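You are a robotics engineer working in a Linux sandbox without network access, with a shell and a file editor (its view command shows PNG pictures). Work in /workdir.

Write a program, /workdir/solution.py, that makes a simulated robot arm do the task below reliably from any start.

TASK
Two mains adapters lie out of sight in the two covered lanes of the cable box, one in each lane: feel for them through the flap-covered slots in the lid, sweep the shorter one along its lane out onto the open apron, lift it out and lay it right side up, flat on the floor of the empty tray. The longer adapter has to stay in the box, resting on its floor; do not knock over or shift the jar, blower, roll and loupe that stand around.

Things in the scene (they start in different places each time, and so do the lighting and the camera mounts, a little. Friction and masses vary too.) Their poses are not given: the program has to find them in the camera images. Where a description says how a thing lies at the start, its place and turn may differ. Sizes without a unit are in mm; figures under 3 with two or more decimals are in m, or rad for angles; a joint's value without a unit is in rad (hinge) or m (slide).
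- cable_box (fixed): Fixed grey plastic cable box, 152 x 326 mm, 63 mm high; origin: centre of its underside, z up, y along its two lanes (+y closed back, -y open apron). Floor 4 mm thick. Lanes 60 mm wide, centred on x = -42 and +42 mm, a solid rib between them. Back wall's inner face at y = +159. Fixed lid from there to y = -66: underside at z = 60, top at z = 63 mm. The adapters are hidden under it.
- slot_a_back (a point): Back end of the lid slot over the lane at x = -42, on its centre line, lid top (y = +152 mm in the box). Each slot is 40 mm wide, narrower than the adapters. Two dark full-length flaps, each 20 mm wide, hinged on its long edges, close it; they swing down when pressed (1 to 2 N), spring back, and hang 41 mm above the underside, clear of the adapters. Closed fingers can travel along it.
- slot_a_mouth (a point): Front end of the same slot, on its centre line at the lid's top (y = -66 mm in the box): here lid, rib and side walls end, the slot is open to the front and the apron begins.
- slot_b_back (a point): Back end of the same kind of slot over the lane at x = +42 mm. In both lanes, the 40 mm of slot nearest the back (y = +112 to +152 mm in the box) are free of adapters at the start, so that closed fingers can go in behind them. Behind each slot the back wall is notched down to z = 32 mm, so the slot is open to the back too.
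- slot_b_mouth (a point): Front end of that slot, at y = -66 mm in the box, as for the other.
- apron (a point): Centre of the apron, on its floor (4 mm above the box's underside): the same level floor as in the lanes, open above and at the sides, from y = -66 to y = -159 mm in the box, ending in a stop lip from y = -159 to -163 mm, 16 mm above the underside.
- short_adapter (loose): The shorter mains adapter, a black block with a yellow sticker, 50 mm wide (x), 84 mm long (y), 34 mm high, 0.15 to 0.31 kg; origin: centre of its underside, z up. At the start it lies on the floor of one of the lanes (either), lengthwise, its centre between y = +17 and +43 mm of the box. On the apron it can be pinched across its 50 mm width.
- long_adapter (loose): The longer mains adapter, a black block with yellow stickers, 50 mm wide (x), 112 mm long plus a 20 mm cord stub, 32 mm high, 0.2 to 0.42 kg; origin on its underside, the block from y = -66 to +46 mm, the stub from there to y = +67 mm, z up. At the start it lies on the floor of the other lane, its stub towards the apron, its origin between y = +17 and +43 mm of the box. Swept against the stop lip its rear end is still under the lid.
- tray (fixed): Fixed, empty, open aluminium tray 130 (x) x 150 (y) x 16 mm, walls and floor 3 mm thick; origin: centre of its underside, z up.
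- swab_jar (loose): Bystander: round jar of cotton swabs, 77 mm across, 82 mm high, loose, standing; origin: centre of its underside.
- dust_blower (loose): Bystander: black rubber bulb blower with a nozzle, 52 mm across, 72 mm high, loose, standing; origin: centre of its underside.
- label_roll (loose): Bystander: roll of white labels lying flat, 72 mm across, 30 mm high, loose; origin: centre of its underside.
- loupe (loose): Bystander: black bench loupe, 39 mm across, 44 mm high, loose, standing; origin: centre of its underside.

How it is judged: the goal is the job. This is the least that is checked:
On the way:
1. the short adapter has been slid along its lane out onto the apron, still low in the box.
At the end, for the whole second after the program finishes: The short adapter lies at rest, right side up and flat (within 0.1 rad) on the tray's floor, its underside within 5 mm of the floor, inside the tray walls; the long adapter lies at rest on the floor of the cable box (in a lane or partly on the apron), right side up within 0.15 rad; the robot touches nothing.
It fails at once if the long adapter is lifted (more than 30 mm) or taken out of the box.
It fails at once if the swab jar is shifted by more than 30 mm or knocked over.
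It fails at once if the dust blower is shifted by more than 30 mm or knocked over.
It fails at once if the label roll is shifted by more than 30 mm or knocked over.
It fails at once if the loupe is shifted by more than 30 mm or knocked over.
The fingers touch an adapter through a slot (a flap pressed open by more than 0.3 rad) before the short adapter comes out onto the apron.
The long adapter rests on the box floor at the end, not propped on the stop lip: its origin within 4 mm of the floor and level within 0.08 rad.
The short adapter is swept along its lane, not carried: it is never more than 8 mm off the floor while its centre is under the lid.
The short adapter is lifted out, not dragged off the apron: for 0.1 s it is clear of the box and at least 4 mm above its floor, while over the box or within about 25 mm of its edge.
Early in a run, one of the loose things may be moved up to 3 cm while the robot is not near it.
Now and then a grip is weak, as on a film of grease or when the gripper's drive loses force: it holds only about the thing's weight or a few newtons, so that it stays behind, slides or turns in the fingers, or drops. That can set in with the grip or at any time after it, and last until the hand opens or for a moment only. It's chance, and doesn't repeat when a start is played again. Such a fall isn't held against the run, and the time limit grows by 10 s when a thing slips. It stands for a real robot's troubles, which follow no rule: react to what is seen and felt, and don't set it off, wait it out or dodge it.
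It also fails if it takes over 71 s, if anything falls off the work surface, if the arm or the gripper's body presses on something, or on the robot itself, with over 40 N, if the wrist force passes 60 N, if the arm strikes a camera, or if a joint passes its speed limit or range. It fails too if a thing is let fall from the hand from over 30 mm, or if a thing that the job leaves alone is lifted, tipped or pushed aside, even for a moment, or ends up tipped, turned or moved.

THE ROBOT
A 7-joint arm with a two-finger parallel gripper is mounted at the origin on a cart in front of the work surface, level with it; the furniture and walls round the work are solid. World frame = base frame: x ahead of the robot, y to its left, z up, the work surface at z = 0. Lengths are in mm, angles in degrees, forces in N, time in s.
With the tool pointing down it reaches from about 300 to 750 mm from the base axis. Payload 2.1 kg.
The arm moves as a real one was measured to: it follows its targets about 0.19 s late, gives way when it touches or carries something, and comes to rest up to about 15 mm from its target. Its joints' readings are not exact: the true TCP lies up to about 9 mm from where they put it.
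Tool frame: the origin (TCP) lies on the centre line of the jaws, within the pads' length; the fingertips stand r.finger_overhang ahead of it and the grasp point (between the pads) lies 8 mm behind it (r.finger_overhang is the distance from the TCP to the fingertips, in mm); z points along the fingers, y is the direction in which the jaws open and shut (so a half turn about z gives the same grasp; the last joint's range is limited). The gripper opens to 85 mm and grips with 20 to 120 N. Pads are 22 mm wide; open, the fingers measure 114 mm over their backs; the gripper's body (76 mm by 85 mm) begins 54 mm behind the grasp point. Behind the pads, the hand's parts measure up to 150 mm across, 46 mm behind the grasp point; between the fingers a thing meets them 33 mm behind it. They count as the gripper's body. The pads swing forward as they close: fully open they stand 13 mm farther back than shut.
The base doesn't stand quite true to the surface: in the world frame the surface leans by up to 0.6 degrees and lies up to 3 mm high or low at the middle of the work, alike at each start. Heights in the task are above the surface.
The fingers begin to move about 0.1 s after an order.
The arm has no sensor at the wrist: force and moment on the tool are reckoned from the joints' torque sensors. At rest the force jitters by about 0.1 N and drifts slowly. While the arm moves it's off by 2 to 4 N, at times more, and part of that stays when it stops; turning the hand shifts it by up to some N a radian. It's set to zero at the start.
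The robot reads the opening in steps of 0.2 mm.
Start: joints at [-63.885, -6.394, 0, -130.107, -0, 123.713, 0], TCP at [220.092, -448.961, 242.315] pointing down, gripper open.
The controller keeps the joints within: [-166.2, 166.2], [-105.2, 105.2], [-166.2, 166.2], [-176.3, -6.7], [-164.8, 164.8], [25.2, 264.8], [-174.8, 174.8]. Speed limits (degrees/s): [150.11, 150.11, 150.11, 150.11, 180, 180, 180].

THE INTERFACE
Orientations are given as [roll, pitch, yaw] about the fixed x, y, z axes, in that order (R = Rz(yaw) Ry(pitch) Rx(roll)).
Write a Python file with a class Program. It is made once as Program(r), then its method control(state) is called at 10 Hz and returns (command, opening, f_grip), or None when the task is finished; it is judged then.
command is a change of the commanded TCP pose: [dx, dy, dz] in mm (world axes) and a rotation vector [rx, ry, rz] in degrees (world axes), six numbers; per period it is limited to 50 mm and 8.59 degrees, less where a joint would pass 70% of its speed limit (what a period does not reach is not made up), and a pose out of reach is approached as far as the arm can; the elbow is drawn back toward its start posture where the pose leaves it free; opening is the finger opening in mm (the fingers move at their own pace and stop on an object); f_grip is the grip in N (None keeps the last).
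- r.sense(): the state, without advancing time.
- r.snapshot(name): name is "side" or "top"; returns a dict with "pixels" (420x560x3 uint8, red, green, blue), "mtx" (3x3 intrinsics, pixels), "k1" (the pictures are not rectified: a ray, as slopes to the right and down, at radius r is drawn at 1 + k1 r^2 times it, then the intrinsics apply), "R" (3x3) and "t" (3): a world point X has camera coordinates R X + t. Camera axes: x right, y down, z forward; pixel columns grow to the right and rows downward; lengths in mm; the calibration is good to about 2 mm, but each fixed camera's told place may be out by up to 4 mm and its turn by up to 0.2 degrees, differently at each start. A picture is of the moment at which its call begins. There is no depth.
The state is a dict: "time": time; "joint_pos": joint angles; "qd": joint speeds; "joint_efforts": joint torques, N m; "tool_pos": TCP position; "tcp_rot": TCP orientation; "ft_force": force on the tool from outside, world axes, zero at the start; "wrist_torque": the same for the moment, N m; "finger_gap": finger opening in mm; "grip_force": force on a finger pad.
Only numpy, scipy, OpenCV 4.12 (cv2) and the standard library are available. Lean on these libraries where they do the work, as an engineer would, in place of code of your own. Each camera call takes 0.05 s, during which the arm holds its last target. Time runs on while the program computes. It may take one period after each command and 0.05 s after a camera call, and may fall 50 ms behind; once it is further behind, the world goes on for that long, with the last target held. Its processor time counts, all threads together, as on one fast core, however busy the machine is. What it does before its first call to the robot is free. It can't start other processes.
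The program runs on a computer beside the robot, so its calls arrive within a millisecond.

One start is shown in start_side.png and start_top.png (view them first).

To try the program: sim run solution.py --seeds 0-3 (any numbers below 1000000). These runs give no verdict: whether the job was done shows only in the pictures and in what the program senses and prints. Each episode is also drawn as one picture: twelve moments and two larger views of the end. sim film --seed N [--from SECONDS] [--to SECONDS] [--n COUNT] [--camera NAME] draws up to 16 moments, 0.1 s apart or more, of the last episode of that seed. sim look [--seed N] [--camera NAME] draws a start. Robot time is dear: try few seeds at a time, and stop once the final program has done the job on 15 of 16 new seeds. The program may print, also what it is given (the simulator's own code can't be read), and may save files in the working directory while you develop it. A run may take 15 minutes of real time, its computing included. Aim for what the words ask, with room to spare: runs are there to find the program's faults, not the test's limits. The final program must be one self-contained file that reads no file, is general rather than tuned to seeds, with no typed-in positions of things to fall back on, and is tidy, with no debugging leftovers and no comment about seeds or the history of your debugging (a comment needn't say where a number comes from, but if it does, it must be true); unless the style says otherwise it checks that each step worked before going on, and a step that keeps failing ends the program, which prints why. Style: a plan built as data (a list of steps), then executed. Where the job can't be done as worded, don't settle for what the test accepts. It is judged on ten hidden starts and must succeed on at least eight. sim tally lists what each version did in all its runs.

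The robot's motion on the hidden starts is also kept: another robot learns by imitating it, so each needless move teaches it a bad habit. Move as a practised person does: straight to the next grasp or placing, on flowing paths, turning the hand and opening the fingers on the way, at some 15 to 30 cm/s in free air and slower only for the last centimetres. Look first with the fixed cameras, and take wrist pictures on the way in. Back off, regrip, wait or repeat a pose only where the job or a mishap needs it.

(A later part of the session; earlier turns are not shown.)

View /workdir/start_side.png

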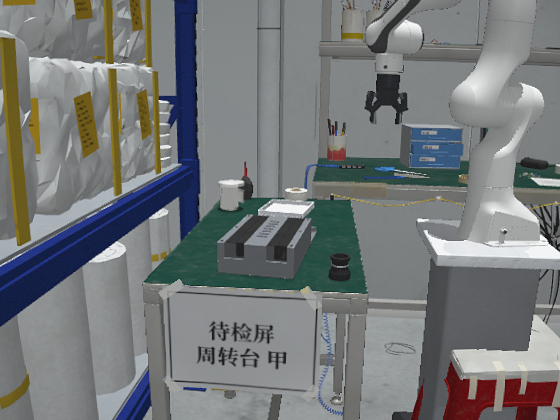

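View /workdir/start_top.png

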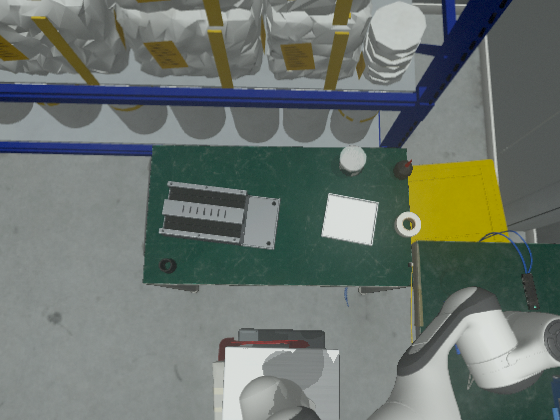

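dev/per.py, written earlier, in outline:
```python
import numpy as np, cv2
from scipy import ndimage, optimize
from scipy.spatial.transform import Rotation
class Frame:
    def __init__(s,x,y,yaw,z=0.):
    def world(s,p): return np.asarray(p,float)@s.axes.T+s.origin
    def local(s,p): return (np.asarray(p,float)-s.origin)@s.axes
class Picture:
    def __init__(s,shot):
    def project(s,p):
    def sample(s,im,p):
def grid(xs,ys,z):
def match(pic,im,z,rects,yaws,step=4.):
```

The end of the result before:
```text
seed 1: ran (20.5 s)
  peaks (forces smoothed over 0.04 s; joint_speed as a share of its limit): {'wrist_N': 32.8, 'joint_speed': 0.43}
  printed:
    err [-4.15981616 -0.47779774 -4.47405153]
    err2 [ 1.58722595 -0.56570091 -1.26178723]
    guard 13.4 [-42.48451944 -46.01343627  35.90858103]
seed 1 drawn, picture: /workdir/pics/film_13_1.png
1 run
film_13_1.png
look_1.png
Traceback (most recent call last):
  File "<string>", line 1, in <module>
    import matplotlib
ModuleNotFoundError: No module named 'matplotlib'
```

```bash
cd /workdir; cat > dev/a1.py <<'E'
import sys,pickle; sys.path.insert(0,'dev')
from per import *
np.set_printoptions(precision=1,suppress=True,linewidth=200)
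pose,log,shots=pickle.load(open('dev/e1_0.pkl','rb')); B=Frame(*pose)
for st,c,y in log: print('%.1f'%st['time'],B.local(c),B.local(st['tool_pos'])-B.local(c),(st['tcp_rot']-[180,0,y]+180)%360-180,'F',st['ft_force']@B.axes,'M',(st['wrist_torque']@B.axes*10),st['finger_gap'])
T=[];S=[]
for n,st,t,s in shots[1:]:
    for sh,L,z in((t,T,3),(s,S,3)):
        p=Picture(sh); c=p.project(st['tool_pos']+[0,0,40]).astype(int)
        im=cv2.resize(cv2.getRectSubPix(sh['pixels'],(130,150),(float(c[0]),float(c[1]))),None,fx=z,fy=z,interpolation=cv2.INTER_CUBIC)
        R=Rotation.from_euler('xyz',st['tcp_rot'],degrees=True).as_matrix()
        for d in (11,-50,-100,-150):
            cv2.circle(im,((p.project(st['tool_pos']+R[:,2]*d)-c+[65,75])*z).astype(int),2,(255,0,0),-1)
        cv2.putText(im,n,(5,20),0,.7,(255,0,0),2); L.append(im)
for nm,L in(('m',T),('z',S)): cv2.imwrite(f'dev/{nm}.png',np.vstack([np.hstack(L[:5]),np.hstack(L[5:10])])[...,::-1])
E
python3 dev/a1.py
```

View /workdir/dev/m.png

View /workdir/dev/z.png

View /workdir/pics/film_13_1.png

```text
0.1 [-385.  -449.1  242.3] [-0.1  0.3 -1.3] [-0.   0.1 -0. ] F [ 0.1 -0.1 -0. ] M [ 0.  0. -0.] 85.491
0.2 [-384.1 -447.5  242.1] [-1.  -1.3 -1. ] [ 0.   0.1 -0.2] F [-0.  -0.  -0.1] M [ 0.  -0.  -0.1] 85.491
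0.3 [-381.4 -442.9  241.3] [-3.7 -5.8 -0.4] [-0.   0.1 -0.8] F [0.  0.2 0.1] M [-0.1 -0.1  0. ] 73.27799999999999
0.4 [-377.  -435.6  240.2] [ -7.7 -12.2  -0.1] [-0.   0.3 -1.7] F [-0.   0.1  0.3] M [-0.4  0.3  0.2] 58.995
0.5 [-371.1 -425.6  238.6] [-11.1 -19.1  -0.9] [-0.   0.6 -2.7] F [-0.4 -0.1  0.6] M [-0.7  0.3 -0. ] 43.884
0.6 [-363.8 -413.2  236.6] [-13.6 -25.4  -2.1] [-0.1  1.  -3.4] F [ 0.3 -0.8 -0.9] M [-0.1 -0.   0.5] 28.152
0.7 [-355.1 -398.6  234.3] [-15.4 -30.5  -2.5] [-0.1  1.4 -4. ] F [-0.8 -1.2 -1.2] M [-0.   0.4 -0.5] 12.213
0.8 [-345.3 -382.   231.6] [-17.  -35.1  -1.9] [-0.2  1.7 -4.5] F [-0.2 -0.6 -0.4] M [-0.4 -0.   0.1] 0.207
0.9 [-334.3 -363.5  228.7] [-18.7 -39.1  -0.8] [-0.4  1.8 -4.9] F [0.7 0.4 0.6] M [-1.  -0.4  0.7] 0.0
1.0 [-322.4 -343.3  225.5] [-20.1 -42.5   0.4] [-0.5  1.8 -5.3] F [-0.1 -0.4  0.6] M [-0.9 -0.1  0. ] 0.0
1.1 [-309.6 -321.8  222. ] [-21.1 -45.1   1.4] [-0.5  1.9 -5.7] F [ 0.8 -0.5 -0.7] M [-0.  -0.3  0.9] 0.0
1.2 [-296.1 -298.9  218.4] [-21.9 -47.1   2.2] [-0.4  2.  -6. ] F [0.6 0.1 0.4] M [-0.7 -0.5  0.7] 0.0
1.3 [-281.9 -275.   214.6] [-22.5 -48.6   2.8] [-0.4  2.  -6.3] F [0.6 0.6 1.2] M [-1.  -0.6  0.8] 0.0
1.4 [-267.3 -250.3  210.6] [-23.1 -49.7   3.4] [-0.3  2.  -6.6] F [ 1.1 -0.6 -0.2] M [-0.4 -0.5  0.8] 0.0
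1.5 [-252.2 -224.8  206.6] [-23.6 -50.3   3.8] [-0.3  2.  -6.8] F [ 1.3  0.6 -0.4] M [ 0.2 -0.6  1.2] 0.0
1.6 [-236.8 -198.9  202.4] [-24.1 -50.5   4.3] [-0.3  2.  -6.9] F [ 1.6  0.5 -0.2] M [-0.1 -0.7  1.3] 0.0
1.7 [-221.3 -172.7  198.3] [-24.7 -50.5   4.7] [-0.3  2.  -6.9] F [ 1.3  0.5 -0.2] M [ 0.1 -0.6  1.2] 0.0
1.8 [-205.7 -146.4  194.1] [-25.4 -50.2   5.2] [-0.2  1.9 -6.6] F [ 1.2  1.6 -0.6] M [ 1.  -0.2  1.4] 0.0
1.9 [-190.2 -120.2  189.9] [-26.1 -49.8   5.6] [-0.2  1.7 -6.3] F [ 2.4  0.3 -0.2] M [ 0.4 -0.7  1.6] 0.0
2.0 [-174.8  -94.2  185.7] [-26.9 -49.4   5.9] [-0.2  1.5 -6. ] F [2.  1.5 0.6] M [-0. -1.  2.] 0.0
2.1 [-159.8  -68.8  181.7] [-27.6 -48.8   6.6] [-0.2  1.3 -5.8] F [ 2.1  1.8 -0.8] M [ 1.1 -0.4  2.1] 0.0
2.2 [-145.1  -44.   177.7] [-28.7 -48.    8.1] [-0.4  0.9 -5.7] F [ 2.8  1.3 -0.2] M [ 0.9 -0.7  2. ] 0.0
2.3 [-130.9  -20.1  173.9] [-30.5 -47.    8.4] [-0.7  0.5 -5.5] F [1.7 2.5 0.2] M [ 1.1 -0.4  2.2] 0.0
2.4 [-117.4    2.7  170.3] [-32.4 -46.    7.9] [-0.9  0.3 -5.2] F [ 2.3  2.6 -0.3] M [ 1.5 -0.1  2.8] 0.0
2.5 [-104.6   24.3  166.9] [-32.9 -44.4   7.6] [-1.   0.1 -5. ] F [ 1.3  2.9 -0.8] M [1.7 0.4 2.4] 0.0
2.6 [-92.7  44.4 163.6] [-32.1 -41.6   7.5] [-0.8 -0.  -4.8] F [ 1.9  3.2 -0.6] M [1.6 0.2 2.8] 0.0
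2.7 [-81.8  62.9 160.7] [-30.5 -38.    7.4] [-0.4 -0.  -4.6] F [ 1.8  3.6 -0. ] M [ 1.6 -0.1  3.1] 0.0
2.8 [-71.9  79.5 158. ] [-28.7 -34.7   7. ] [-0.2  0.  -4.3] F [ 2.4  3.6 -0.3] M [1.6 0.  3.4] 0.0
2.9 [-63.2  94.1 155.7] [-26.6 -31.5   6.3] [-0.1  0.1 -3.8] F [ 1.2  4.  -0.4] M [1.6 0.3 3.1] 0.0
3.0 [-55.9 106.5 153.7] [-24.2 -27.9   5.4] [-0.1  0.2 -3.3] F [ 1.9  3.  -0.4] M [1.4 0.2 2.7] 0.0
3.1 [-50.  116.5 152.2] [-21.5 -23.9   4.3] [-0.   0.3 -2.8] F [ 1.6  3.8 -0.4] M [1.5 0.1 3.1] 0.0
3.2 [-45.6 123.9 151. ] [-18.5 -19.2   3.1] [ 0.1  0.4 -2.1] F [2.4 3.1 0.5] M [ 0.9 -1.   2.8] 0.0
3.3 [-42.9 128.4 150.2] [-15.2 -13.4   1.7] [ 0.1  0.5 -1.5] F [ 1.4  3.2 -0.1] M [ 1.1 -0.3  2.6] 0.0
3.4 [-42. 130. 150.] [-11.8  -6.9   0.2] [ 0.2  0.6 -0.7] F [1.6 3.5 0.5] M [ 1.3 -0.7  2.7] 0.0
3.5 [-42. 130. 150.] [-8.9 -2.  -1. ] [ 0.3  0.7 -0.1] F [ 3.2  4.1 -1.1] M [1.8 0.3 3.5] 0.0
3.6 [-42. 130. 150.] [-7.3 -0.4 -1.7] [0.4 0.7 0.1] F [ 3.3  4.1 -0.7] M [ 1.6 -0.3  3.8] 0.0
3.7 [-42. 130. 150.] [-6.5 -0.6 -2. ] [0.4 0.8 0.2] F [ 2.6  4.  -1.2] M [1.5 0.5 3.8] 0.0
3.8 [-42. 130. 150.] [-6.2 -1.3 -1.9] [0.4 0.8 0.2] F [ 2.5  4.9 -1.6] M [1.8 0.8 4.5] 0.0
3.9 [-42. 130. 150.] [-6.1 -1.5 -1.7] [0.4 0.7 0.2] F [ 2.2  4.9 -1.1] M [1.6 0.6 4.3] 0.0
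4.0 [-42. 130. 150.] [-6.1 -1.5 -1.5] [0.4 0.7 0.2] F [ 2.1  4.9 -1.1] M [1.8 0.5 4.5] 0.0
4.1 [-42. 130. 150.] [-6.  -1.3 -1.4] [0.4 0.7 0.2] F [ 2.1  5.1 -1.5] M [1.9 0.8 4.6] 0.0
4.2 [-42. 130. 150.] [-6.  -1.2 -1.2] [0.4 0.7 0.2] F [ 2.1  4.8 -1.3] M [1.7 0.8 4.2] 0.0
4.4 [-42.  130.  145.6] [-6.  -1.1  3.2] [0.4 0.7 0.2] F [ 1.8  4.9 -1.4] M [1.8 1.  4.3] 0.0
4.5 [-42.  130.  134.4] [-5.9 -1.1 13.6] [0.4 0.7 0.2] F [ 1.8  3.9 -0.6] M [1.4 0.8 3.5] 0.0
4.6 [-42. 130. 120.] [-4.6 -1.1 24.7] [0.3 0.6 0.2] F [1.5 3.9 1.2] M [ 1.1 -0.4  3.5] 0.0
4.7 [-42.  130.  105.6] [-3.1 -1.  30.9] [0.3 0.4 0.2] F [1.9 4.  1. ] M [ 1.2 -0.5  3.7] 0.0
4.8 [-42.  130.   94.4] [-2.7 -1.1 28.9] [0.3 0.4 0.2] F [3.2 4.2 1.1] M [ 1.2 -1.1  4.1] 0.0
4.9 [-42. 130.  90.] [-3.2 -1.2 18.4] [0.3 0.6 0.2] F [1.9 4.4 0.4] M [ 1.1 -0.9  3.9] 0.0
5.0 [-42. 130.  90.] [-3.8 -1.1  5.7] [0.4 0.9 0.2] F [ 1.5  3.5 -0.1] M [ 1.  -0.6  3.1] 0.0
5.1 [-42. 130.  90.] [-4.3 -0.9 -2. ] [0.6 1.2 0.2] F [3.  4.3 0.2] M [ 1.1 -1.5  4. ] 0.0
5.2 [-42. 130.  90.] [-4.5 -0.9 -4.4] [0.6 1.2 0.2] F [2.8 4.6 1. ] M [ 1.  -1.9  4.2] 0.0
5.3 [-42. 130.  90.] [-4.3 -0.8 -4.4] [0.5 1.2 0.2] F [2.5 4.7 1.6] M [ 1.  -1.6  4.2] 0.0
5.4 [-42. 130.  90.] [-4.2 -0.5 -4.4] [0.5 1.1 0.2] F [2.5 4.5 1.6] M [ 1.  -1.8  4.1] 0.0
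5.5 [-42. 130.  90.] [-4.2 -0.5 -4.5] [0.5 1.1 0.3] F [2.3 4.3 1.5] M [ 1.  -1.7  3.9] 0.0
5.7 [-40.9 130.1  91.2] [-5.2 -0.7 -5.7] [0.4 1.1 0.3] F [2.  4.4 1.5] M [ 1.1 -1.6  3.9] 0.0
5.8 [-38.9 130.4  93.3] [-7.  -1.  -7.8] [0.4 1.1 0.3] F [1.8 4.  1.3] M [ 1.  -1.3  3.5] 0.0
5.9 [-37.8 130.5  94.5] [-6.8 -1.2 -8.2] [0.4 1.  0.3] F [1.2 4.6 0.5] M [ 1.3 -0.5  3.9] 0.0
6.0 [-37.8 130.5  94.5] [-4.7 -1.  -6.9] [0.4 0.8 0.3] F [0.3 4.1 0.3] M [1.2 0.  3.3] 0.0
6.1 [-37.8 130.5  94.5] [-3.1 -0.8 -5.9] [0.4 0.6 0.3] F [ 1.8  4.1 -0.1] M [1.4 0.1 3.7] 0.0
6.2 [-37.8 130.5  94.5] [-2.6 -0.8 -5.6] [0.3 0.5 0.3] F [ 1.   4.3 -0.3] M [1.5 0.4 3.6] 0.0
6.3 [-37.8 130.5  94.5] [-2.5 -0.9 -5.6] [0.3 0.5 0.3] F [ 0.8  4.4 -0.5] M [1.4 0.6 3.6] 0.0
6.4 [-37.8 130.5  94.5] [-2.6 -1.  -5.7] [0.3 0.5 0.3] F [ 0.5  4.4 -0.3] M [1.4 0.4 3.5] 0.0
6.5 [-37.8 130.5  94.5] [-2.6 -1.  -5.7] [0.3 0.5 0.3] F [ 0.9  4.2 -0.5] M [1.4 0.4 3.6] 0.0
6.7 [-37.8 130.5  90.4] [-2.6 -1.1 -1.7] [0.2 0.5 0.3] F [ 1.2  4.5 -0.3] M [1.4 0.3 3.8] 0.0
6.8 [-37.8 130.5  86.3] [-2.6 -1.2  2.3] [0.2 0.5 0.3] F [ 1.5  4.4 -0.4] M [1.5 0.2 3.8] 0.0
6.9 [-37.8 130.5  82.3] [-2.7 -1.4  6. ] [0.2 0.6 0.3] F [ 1.8  4.5 -0.2] M [1.5 0.2 4. ] 0.0
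7.0 [-37.8 130.5  78.2] [-3.2 -1.5  8.5] [0.1 0.7 0.3] F [3.2 4.  0.9] M [ 1.1 -1.1  3.9] 0.0
7.1 [-37.8 130.5  74.1] [-3.2 -1.4  9.4] [0.2 0.7 0.3] F [1.8 3.4 0.7] M [ 1.  -0.6  3.1] 0.0
7.2 [-37.8 130.5  70. ] [-3.2 -1.2  9.3] [0.2 0.8 0.3] F [1.7 3.3 0.5] M [ 0.9 -0.5  3. ] 0.0
7.3 [-37.8 130.5  66. ] [-3.3 -1.   8.8] [0.3 0.8 0.2] F [1.6 3.7 0.2] M [ 1.1 -0.4  3.5] 0.0
7.4 [-37.8 130.5  61.9] [-3.2 -0.9  8.5] [0.3 0.8 0.2] F [1.5 3.3 3.2] M [0.5 1.3 3.3] 0.0
7.5 [-37.8 130.5  57.8] [-3.1 -0.9  9.6] [0.4 0.8 0.2] F [0.9 4.2 3.5] M [0.3 1.1 3.9] 0.0
7.6 [-37.8 130.5  53.8] [-2.5 -0.9 11.4] [0.4 0.7 0.2] F [1.7 3.9 3.4] M [0.3 0.5 3.9] 0.0
7.7 [-37.8 130.5  49.7] [-1.6 -0.9 12.8] [0.5 0.5 0.1] F [2.9 3.5 4.1] M [ 0.4 -1.5  3.7] 0.0
7.8 [-37.8 130.5  45.6] [-0.8 -0.9 13.8] [0.5 0.4 0.1] F [2.8 3.4 5.2] M [ 0.4 -1.7  3.5] -0.0
7.9 [-37.8 130.5  41.5] [-0.5 -0.8 14.4] [0.5 0.3 0.1] F [2.5 3.3 4.2] M [ 0.4 -0.9  3.3] -0.0
8.0 [-37.8 130.5  37.5] [-0.7 -0.7 14.5] [0.5 0.3 0.1] F [3.2 2.9 4.3] M [ 0.4 -1.6  3.1] -0.0
8.1 [-37.8 130.5  37.5] [-1.4 -0.6  9.6] [0.5 0.4 0.1] F [2.6 3.6 2.6] M [ 0.7 -1.9  3.4] 0.0
8.2 [-37.8 130.5  37.5] [-2.4 -0.6  4.7] [0.5 0.6 0.1] F [3.  4.2 1.9] M [ 1.2 -1.9  3.8] 0.0
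8.3 [-37.8 130.5  37.5] [-3.  -0.6  1.8] [0.5 0.7 0.1] F [2.1 3.5 2. ] M [ 1.  -1.7  3.2] 0.0
8.4 [-37.8 130.5  37.5] [-3.2 -0.7  1. ] [0.5 0.7 0.2] F [2.2 3.6 2.2] M [ 1.1 -1.5  3.3] 0.0
8.5 [-37.8 130.5  37.5] [-3.2 -0.7  1. ] [0.4 0.7 0.2] F [2.1 3.5 2.4] M [ 1.  -1.5  3.2] 0.0
8.6 [-37.8 130.5  37.5] [-3.2 -0.7  1. ] [0.4 0.7 0.2] F [1.9 3.7 2.3] M [ 1.1 -1.4  3.3] 0.0
8.8 [-37.8 125.4  37.5] [-3.1  4.3  0.9] [0.4 0.7 0.2] F [1.8 4.1 2.3] M [ 1.9 -1.3  3.3] -0.0
8.9 [-37.8 120.4  37.5] [-3.   8.8  0.9] [0.3 0.7 0.2] F [1.4 5.8 1.7] M [ 6.2 -1.1  3.1] -0.0
9.0 [-37.8 115.4  37.5] [-2.7 12.4  0.9] [0.3 0.7 0. ] F [1.5 6.7 0.2] M [7.4 0.  3.8] -0.0
9.1 [-37.8 110.3  37.5] [-2.3 14.5  0.7] [ 0.2  0.7 -0.3] F [1.9 5.8 0.1] M [7.  0.2 3.1] -0.0
9.2 [-37.8 105.3  37.5] [-1.7 15.4  0.6] [ 0.1  0.7 -0.5] F [2.3 6.5 0.9] M [ 7.  -0.6  3.9] -0.0
9.3 [-37.8 100.2  37.5] [-1.2 15.9  0.3] [ 0.   0.7 -0.5] F [ 2.2  7.8 -0.2] M [7.5 0.1 4.9] -0.0
9.4 [-37.8  95.2  37.5] [-1.  16.1  0. ] [-0.1  0.7 -0.4] F [ 1.6  7.  -0.5] M [7.2 0.4 4.2] -0.0
9.5 [-37.8  90.2  37.5] [-0.7 16.1 -0.3] [-0.1  0.8 -0.4] F [2.6 5.9 0.5] M [ 6.7 -0.6  3.5] -0.0
9.6 [-37.8  85.1  37.5] [-0.5 15.9 -0.7] [-0.2  0.8 -0.4] F [2.5 7.2 0.4] M [ 7.1 -0.5  4.4] -0.0
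9.7 [-37.8  80.1  37.5] [-0.4 15.6 -1. ] [-0.2  0.8 -0.3] F [2.7 7.  0.7] M [ 7.  -0.6  4.5] -0.0
9.8 [-37.8  75.   37.5] [-0.2 15.3 -1.4] [-0.3  0.8 -0.3] F [0.6 6.4 0.6] M [ 6.8 -0.1  3.5] -0.0
9.9 [-37.8  70.   37.5] [-0.1 15.2 -1.7] [-0.3  0.8 -0.3] F [ 1.2  7.2 -0.5] M [7.3 0.7 4.3] -0.0
10.1 [-37.8  65.   37.5] [ 0.  11.3 -2.1] [-0.4  0.9 -0.2] F [2.6 6.6 0. ] M [ 8.6 -0.6  3.7] -0.0
10.2 [-37.8  60.   37.5] [ 0.1 14.7 -2.2] [-0.3  0.8 -0.2] F [3.3 7.5 0.5] M [10.5 -0.4  3.9] -0.0
10.3 [-37.8  55.   37.5] [ 0.3 17.7 -2.2] [-0.3  0.8 -0.1] F [2.7 7.9 0. ] M [10.9  0.3  3.8] -0.0
10.4 [-37.8  50.   37.5] [ 0.5 19.  -2.2] [-0.3  0.8 -0. ] F [2.2 7.7 0.9] M [10.8 -0.   3.6] -0.0
10.5 [-37.8  45.   37.5] [ 0.8 19.  -2.2] [-0.3  0.8 -0. ] F [3.3 9.  1.5] M [11.  -0.5  4.9] -0.0
10.6 [-37.8  40.   37.5] [ 1.1 18.5 -2.2] [-0.3  0.8 -0.1] F [3.1 8.3 0. ] M [11.1  0.7  4.5] -0.0
10.7 [-37.8  35.   37.5] [ 1.3 18.1 -2.3] [-0.3  0.8 -0.1] F [2.1 8.  0.5] M [11.   0.7  3.9] -0.0
10.8 [-37.8  30.   37.5] [ 1.4 17.9 -2.3] [-0.3  0.9 -0.1] F [2.7 7.5 1.5] M [10.6 -0.3  3.6] -0.0
11.0 [-37.8  25.   37.5] [ 1.5 14.3 -2.3] [-0.3  0.9 -0.1] F [2.7 7.9 0.7] M [10.7  0.2  4.1] -0.0
11.1 [-37.8  20.   37.5] [ 1.5 16.8 -2.3] [-0.2  0.9 -0.1] F [2.4 8.8 0.3] M [11.5  0.5  4.4] -0.0
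11.2 [-37.8  15.   37.5] [ 1.5 18.7 -2.3] [-0.2  0.9 -0. ] F [1.9 7.9 1.3] M [11.1  0.1  3.4] -0.0
11.3 [-37.8  10.   37.5] [ 1.5 19.2 -2.3] [-0.2  0.9 -0. ] F [2.5 7.4 0.4] M [11.1  0.1  3. ] -0.0
11.4 [-37.8   5.   37.5] [ 1.4 18.9 -2.3] [-0.2  0.9 -0.1] F [2.6 7.9 1.4] M [10.8 -0.7  3.8] -0.0
11.5 [-37.8   0.   37.5] [ 1.2 18.4 -2.3] [-0.2  0.9 -0.1] F [2.9 7.5 1.2] M [10.6 -1.   3.5] -0.0
11.6 [-37.8  -5.   37.5] [ 0.9 18.1 -2.3] [-0.2  0.9 -0.1] F [2.5 8.3 0.3] M [11.1 -0.2  4. ] -0.0
11.7 [-37.8 -10.   37.5] [ 0.6 18.1 -2.3] [-0.2  0.9 -0.1] F [2.  7.8 0.2] M [10.9 -0.1  3.6] -0.0
11.9 [-37.8 -15.   37.5] [ 0.  14.4 -2.2] [-0.2  0.9 -0.1] F [2.6 7.1 0.6] M [10.4 -0.5  3.3] -0.0
12.0 [-37.8 -20.   37.5] [-0.2 16.9 -2.2] [-0.2  0.9 -0.1] F [2.7 7.4 0.6] M [10.9 -0.7  3.4] -0.0
12.1 [-37.8 -25.   37.5] [-0.5 18.8 -2.2] [-0.1  0.9 -0. ] F [2.6 7.6 1. ] M [10.8 -1.1  3.2] -0.0
12.2 [-37.8 -30.   37.5] [-0.9 19.5 -2.2] [-0.1  0.9 -0. ] F [2.7 8.2 0.5] M [11. -1.  4.] -0.0
12.3 [-37.8 -35.   37.5] [-1.4 19.3 -2.2] [-0.1  0.9 -0. ] F [2.6 7.8 2. ] M [10.3 -2.2  3.8] -0.0
12.4 [-37.8 -40.   37.5] [-2.  18.8 -2.2] [-0.1  0.9 -0.1] F [2.6 7.5 0.7] M [10.4 -1.4  3.6] -0.0
12.5 [-37.8 -45.   37.5] [-2.7 18.6 -2.2] [-0.1  0.9 -0.1] F [2.5 8.3 1.4] M [10.1 -2.2  4.2] -0.0
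12.6 [-37.8 -50.   37.5] [-3.3 18.5 -2.1] [-0.1  0.8 -0.1] F [2.4 8.4 0.6] M [10.  -1.8  4.5] -0.0
12.7 [-37.8 -55.   37.5] [-3.9 18.5 -2. ] [-0.1  0.8 -0.1] F [ 2.3  8.1 -0.1] M [ 9.8 -1.5  4.3] -0.0
12.8 [-37.8 -60.   37.5] [-4.4 18.5 -1.8] [-0.1  0.8 -0.1] F [ 2.   7.8 -1.1] M [10.  -0.7  4.1] -0.0
12.9 [-37.8 -65.   37.5] [-4.7 19.5 -1.6] [-0.   0.7 -0.1] F [ 2.8 16.5  0.3] M [36.2 -0.2  3.8] -0.0
13.0 [-37.8 -70.   37.5] [-4.7 24.7 -1.6] [0.1 0.7 0. ] F [ 2.3 12.8  0.2] M [25.5  0.4  3.2] -0.0
13.1 [-37.8 -75.   37.5] [-4.7 29.5 -1.6] [0.2 0.7 0.2] F [ 2.  15.7  0.6] M [32.2  1.   3.3] -0.0
13.2 [-37.8 -80.   37.5] [-4.7 34.3 -1.6] [0.3 0.7 0.3] F [ 1.3 18.   1.2] M [38.9  1.5  2.9] -0.0
13.3 [-37.8 -85.   37.5] [-4.7 39.2 -1.6] [0.4 0.6 0.4] F [ 1.4 20.6  1.7] M [44.7  2.2  3.2] -0.0
13.4 [-37.8 -90.   37.5] [-4.6 44.  -1.6] [0.6 0.6 0.5] F [ 1.2 22.2  2.3] M [50.3  3.2  2.8] -0.0
13.6 [-37.8 -90.   37.5] [-4.6 43.8 -1.6] [0.8 0.5 0.7] F [ 1.  24.4  2.8] M [55.2  4.2  3.1] -0.0
13.7 [-37.8 -90.   37.5] [-4.6 43.9 -1.6] [0.9 0.5 0.7] F [ 0.9 24.3  2.7] M [54.8  4.3  3.1] -0.0
13.8 [-37.8 -90.   37.5] [-4.6 43.9 -1.6] [0.9 0.5 0.7] F [ 1.1 24.3  2.6] M [54.8  4.5  3.2] -0.0
13.9 [-37.8 -90.   37.5] [-4.6 43.9 -1.6] [0.9 0.5 0.7] F [ 1.  24.5  2.6] M [54.7  4.6  3.4] -0.0
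14.0 [-37.8 -90.   37.5] [-4.6 43.9 -1.6] [0.9 0.5 0.7] F [ 1.  24.4  2.6] M [54.6  4.6  3.3] -0.0
14.1 [-37.8 -90.   37.5] [-4.6 43.9 -1.6] [0.9 0.5 0.7] F [ 0.9 24.5  2.7] M [54.6  4.5  3.5] -0.0
14.2 [-37.8 -87.9  37.5] [-4.6 41.8 -1.6] [1.  0.5 0.6] F [ 1.1 24.3  2.7] M [54.   4.7  3.5] -0.0
14.3 [-37.8 -84.1  37.5] [-4.6 38.  -1.6] [1.  0.5 0.6] F [ 0.7 23.1  2.6] M [51.1  5.   3.4] -0.0
14.4 [-37.8 -82.   37.5] [-4.6 36.1 -1.6] [1.  0.5 0.7] F [ 0.5 21.5  2.4] M [46.7  5.3  3.5] -0.0
14.5 [-37.8 -82.   40.9] [-4.6 36.1 -5. ] [1.  0.5 0.7] F [ 0.4 20.9  2.2] M [45.   5.5  3.6] -0.0
14.6 [-37.8 -82.   50. ] [ -4.6  36.1 -14.1] [1.  0.5 0.7] F [ 0.4 21.   2. ] M [45.2  5.8  3.6] -0.0
14.7 [-37.8 -82.   62.8] [ -4.5  36.  -26.5] [1.  0.6 0.6] F [ 1.  20.4 -1.6] M [43.6  3.8  3.5] -0.0
14.8 [-37.8 -82.   77.5] [ -5.   35.8 -39.5] [1.1 1.  0.6] F [ 2.2 19.1 -8.3] M [40.9 -0.1  3.7] -0.0
14.9 [-37.8 -82.   92.2] [ -5.7  35.2 -51.2] [1.3 1.5 0.5] F [  0.8  19.  -13.3] M [38.   3.3  4.7] -0.0
15.0 [-37.8 -82.  105. ] [ -8.7  33.6 -58.2] [1.5 2.3 0.3] F [  0.7  13.7 -16.6] M [28.4  2.2  2.5] -0.0
15.1 [-37.8 -82.  114. ] [ -9.8  32.3 -59.6] [1.7 2.6 0.2] F [  0.7  15.  -20.8] M [31.4 -5.6  2. ] -0.0
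15.2 [-37.8 -82.  117.5] [ -9.9  31.8 -57.4] [1.7 2.6 0.2] F [  6.   16.5 -33.7] M [ 32.7 -15.6   1.5] -0.0
15.3 [-37.9 -82.3 117.4] [ -9.7  31.  -55.1] [ 1.7  2.7 -0.7] F [  4.2  15.3 -30.6] M [ 27.7 -10.9   2.6] -0.0
15.4 [-38.  -83.2 117.2] [ -9.5  27.6 -51.1] [ 1.6  2.7 -2.8] F [  2.3  11.3 -21.6] M [17.4 -3.8  3.3] 13.040999999999999
15.5 [-38.1 -84.6 116.9] [ -9.7  24.1 -45. ] [ 1.5  2.6 -5.3] F [ 1.5  4.9 -4.5] M [2.8 1.5 3.2] 28.152
15.6 [-38.4 -86.4 116.5] [ -0.6  15.2 -28.5] [ 0.9  0.8 -7.8] F [ 2.1  3.5 -0.2] M [ 0.8 -0.3  3.3] 43.263
15.7 [-38.6 -88.6 116.1] [  5.    8.4 -12.4] [  0.4  -0.4 -10.1] F [1.2 3.5 1. ] M [0.6 0.  3.6] 57.96
15.8 [-38.9 -91.1 115.5] [ 6.1  6.3 -3.8] [  0.1  -0.9 -11.9] F [1.7 4.2 0.2] M [0.9 0.9 3.9] 72.243
15.9 [-39.2 -93.8 115. ] [ 6.1  6.8 -1.7] [ -0.   -1.  -13.3] F [ 1.5  5.6 -1.8] M [1.3 1.8 4.7] 84.45599999999999
16.0 [-39.6 -96.6 114.4] [ 5.7  8.  -1.3] [ -0.1  -1.  -14.3] F [1.4 4.8 0.4] M [1.2 0.3 3.8] 85.077
16.1 [-39.9 -99.5 113.7] [ 5.5  8.7 -0.7] [ -0.2  -0.9 -15. ] F [1.6 5.1 0.4] M [1.3 0.2 3.8] 85.077
16.2 [ -40.3 -102.4  113.1] [ 4.9  8.7 -0.3] [ -0.3  -0.9 -15.3] F [1.  6.  0.7] M [1.5 0.3 4.3] 85.077
16.3 [ -40.6 -105.2  112.5] [ 4.1  8.4 -0.2] [ -0.4  -0.8 -15.3] F [ 1.2  6.7 -0.1] M [1.4 0.8 4.5] 85.077
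16.4 [ -40.9 -107.9  111.9] [ 3.2  8.  -0.3] [ -0.4  -0.7 -14.9] F [0.1 6.2 0.2] M [1.2 0.9 4.2] 85.077
16.5 [ -41.2 -110.4  111.4] [ 2.2  7.5 -0.6] [ -0.4  -0.6 -14.1] F [ 0.4  6.8 -0.1] M [1.3 1.  4.1] 85.077
16.6 [ -41.5 -112.6  110.9] [ 1.3  6.9 -0.8] [ -0.4  -0.6 -13. ] F [0.1 7.2 0.7] M [1.8 0.6 3.9] 85.077
16.7 [ -41.7 -114.4  110.6] [ 0.4  6.3 -1.1] [ -0.4  -0.5 -11.5] F [-0.8  6.2  0.2] M [1.2 1.1 3.6] 85.077
16.8 [ -41.9 -115.8  110.3] [-0.4  5.5 -1.3] [-0.4 -0.5 -9.7] F [-1.1  6.4  0.6] M [1.5 0.8 3.4] 85.077
16.9 [ -42.  -116.7  110.1] [-1.1  4.7 -1.6] [-0.4 -0.4 -7.5] F [-0.6  6.6 -0.3] M [0.6 1.2 2.9] 85.077
17.0 [ -42. -117.  110.] [-1.6  3.9 -1.9] [-0.4 -0.4 -4.9] F [-1.5  6.6  0.1] M [0.9 1.3 3.2] 85.077
17.1 [ -42. -117.  110.] [-1.9  3.3 -2.1] [-0.3 -0.4 -2.8] F [-1.  7. -0.] M [1.  1.2 2.8] 85.077
17.2 [ -42. -117.  110.] [-2.   3.1 -2.2] [-0.3 -0.4 -1.8] F [-1.   7.8  0.3] M [1.4 1.  2.8] 85.077
17.3 [ -42. -117.  110.] [-1.9  3.3 -2.2] [-0.3 -0.4 -1.4] F [-1.2  7.   0.5] M [1.5 1.1 2.9] 85.077
17.4 [ -42. -117.  110.] [-1.8  3.6 -2.2] [-0.3 -0.4 -1.2] F [-0.9  6.9  0.1] M [1.  1.2 2.5] 85.077
17.5 [ -42. -117.  110.] [-1.8  3.7 -2.2] [-0.3 -0.4 -1.1] F [-0.8  6.8  0.1] M [1.  1.1 2.5] 85.077
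17.7 [ -42.  -112.1  110.8] [-1.8 -1.1 -3. ] [-0.3 -0.4 -1. ] F [-1.   6.9 -0. ] M [0.9 1.1 2.6] 85.077
17.8 [-42.  -98.7 113. ] [ -1.5 -13.6  -5.2] [-0.3 -0.4 -0.9] F [-1.4  6.7  1.2] M [1.5 1.  2.8] 85.077
17.9 [-42.  -78.4 116.2] [ -0.1 -29.5  -8.5] [-0.4 -0.5 -0.5] F [-1.6  4.7  0.4] M [0.1 1.4 2.5] 85.077
18.0 [-42.  -53.  120.4] [  2.9 -44.5 -12.6] [-0.4 -0.5 -0.2] F [-1.5  4.   0.1] M [-0.5  1.2  2.5] 85.077
18.1 [-42.  -24.1 125. ] [  6.3 -54.4 -16.8] [-0.3 -0.6 -0. ] F [-0.3  3.3 -0.2] M [-0.7  0.8  1.5] 85.077
18.2 [-42.    6.5 130. ] [  9.  -58.1 -19.5] [-0.2 -0.7  0.1] F [-0.9  3.6 -0.2] M [-0.3  0.9  1.9] 85.077
18.3 [-42.   37.1 135. ] [ 10.6 -57.1 -20. ] [-0.1 -0.7  0.4] F [-0.7  4.8 -0.1] M [0.3 0.8 2. ] 85.077
18.4 [-42.   66.  139.6] [ 10.9 -53.  -18.8] [-0.1 -0.7  0.6] F [-1.   5.4 -0.6] M [0.4 1.  2.4] 85.077
18.5 [-42.   91.4 143.8] [ 10.1 -46.7 -16.6] [-0.2 -0.5  0.7] F [-1.5  6.5  0.2] M [1.3 1.1 2.6] 85.077
18.6 [-42.  111.7 147. ] [  8.5 -38.4 -14.2] [-0.3 -0.4  0.8] F [-1.1  6.1  0.4] M [1.4 0.9 2.2] 85.077
18.7 [-42.  125.1 149.2] [  5.7 -27.7 -12.4] [-0.4 -0.3  0.9] F [-1.1  7.   0.2] M [1.7 1.1 2.5] 85.077
18.8 [-42. 130. 150.] [  3.1 -14.4 -10.5] [-0.5 -0.2  0.9] F [-0.2  6.5 -0.2] M [1.4 1.1 1.2] 85.077
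18.9 [-42. 130. 150.] [ 1.7 -3.3 -8.8] [-0.5 -0.2  0.9] F [-1.7  5.9  0.4] M [1.7 1.4 2.3] 85.077
19.0 [-42. 130. 150.] [ 1.3  0.9 -8.2] [-0.5 -0.2  0.8] F [-1.2  5.2  0.3] M [1.2 1.1 2. ] 85.077
19.1 [-42. 130. 150.] [ 1.4  1.  -8.1] [-0.5 -0.2  0.7] F [-1.3  4.8 -0.1] M [0.5 1.3 2.1] 85.077
```

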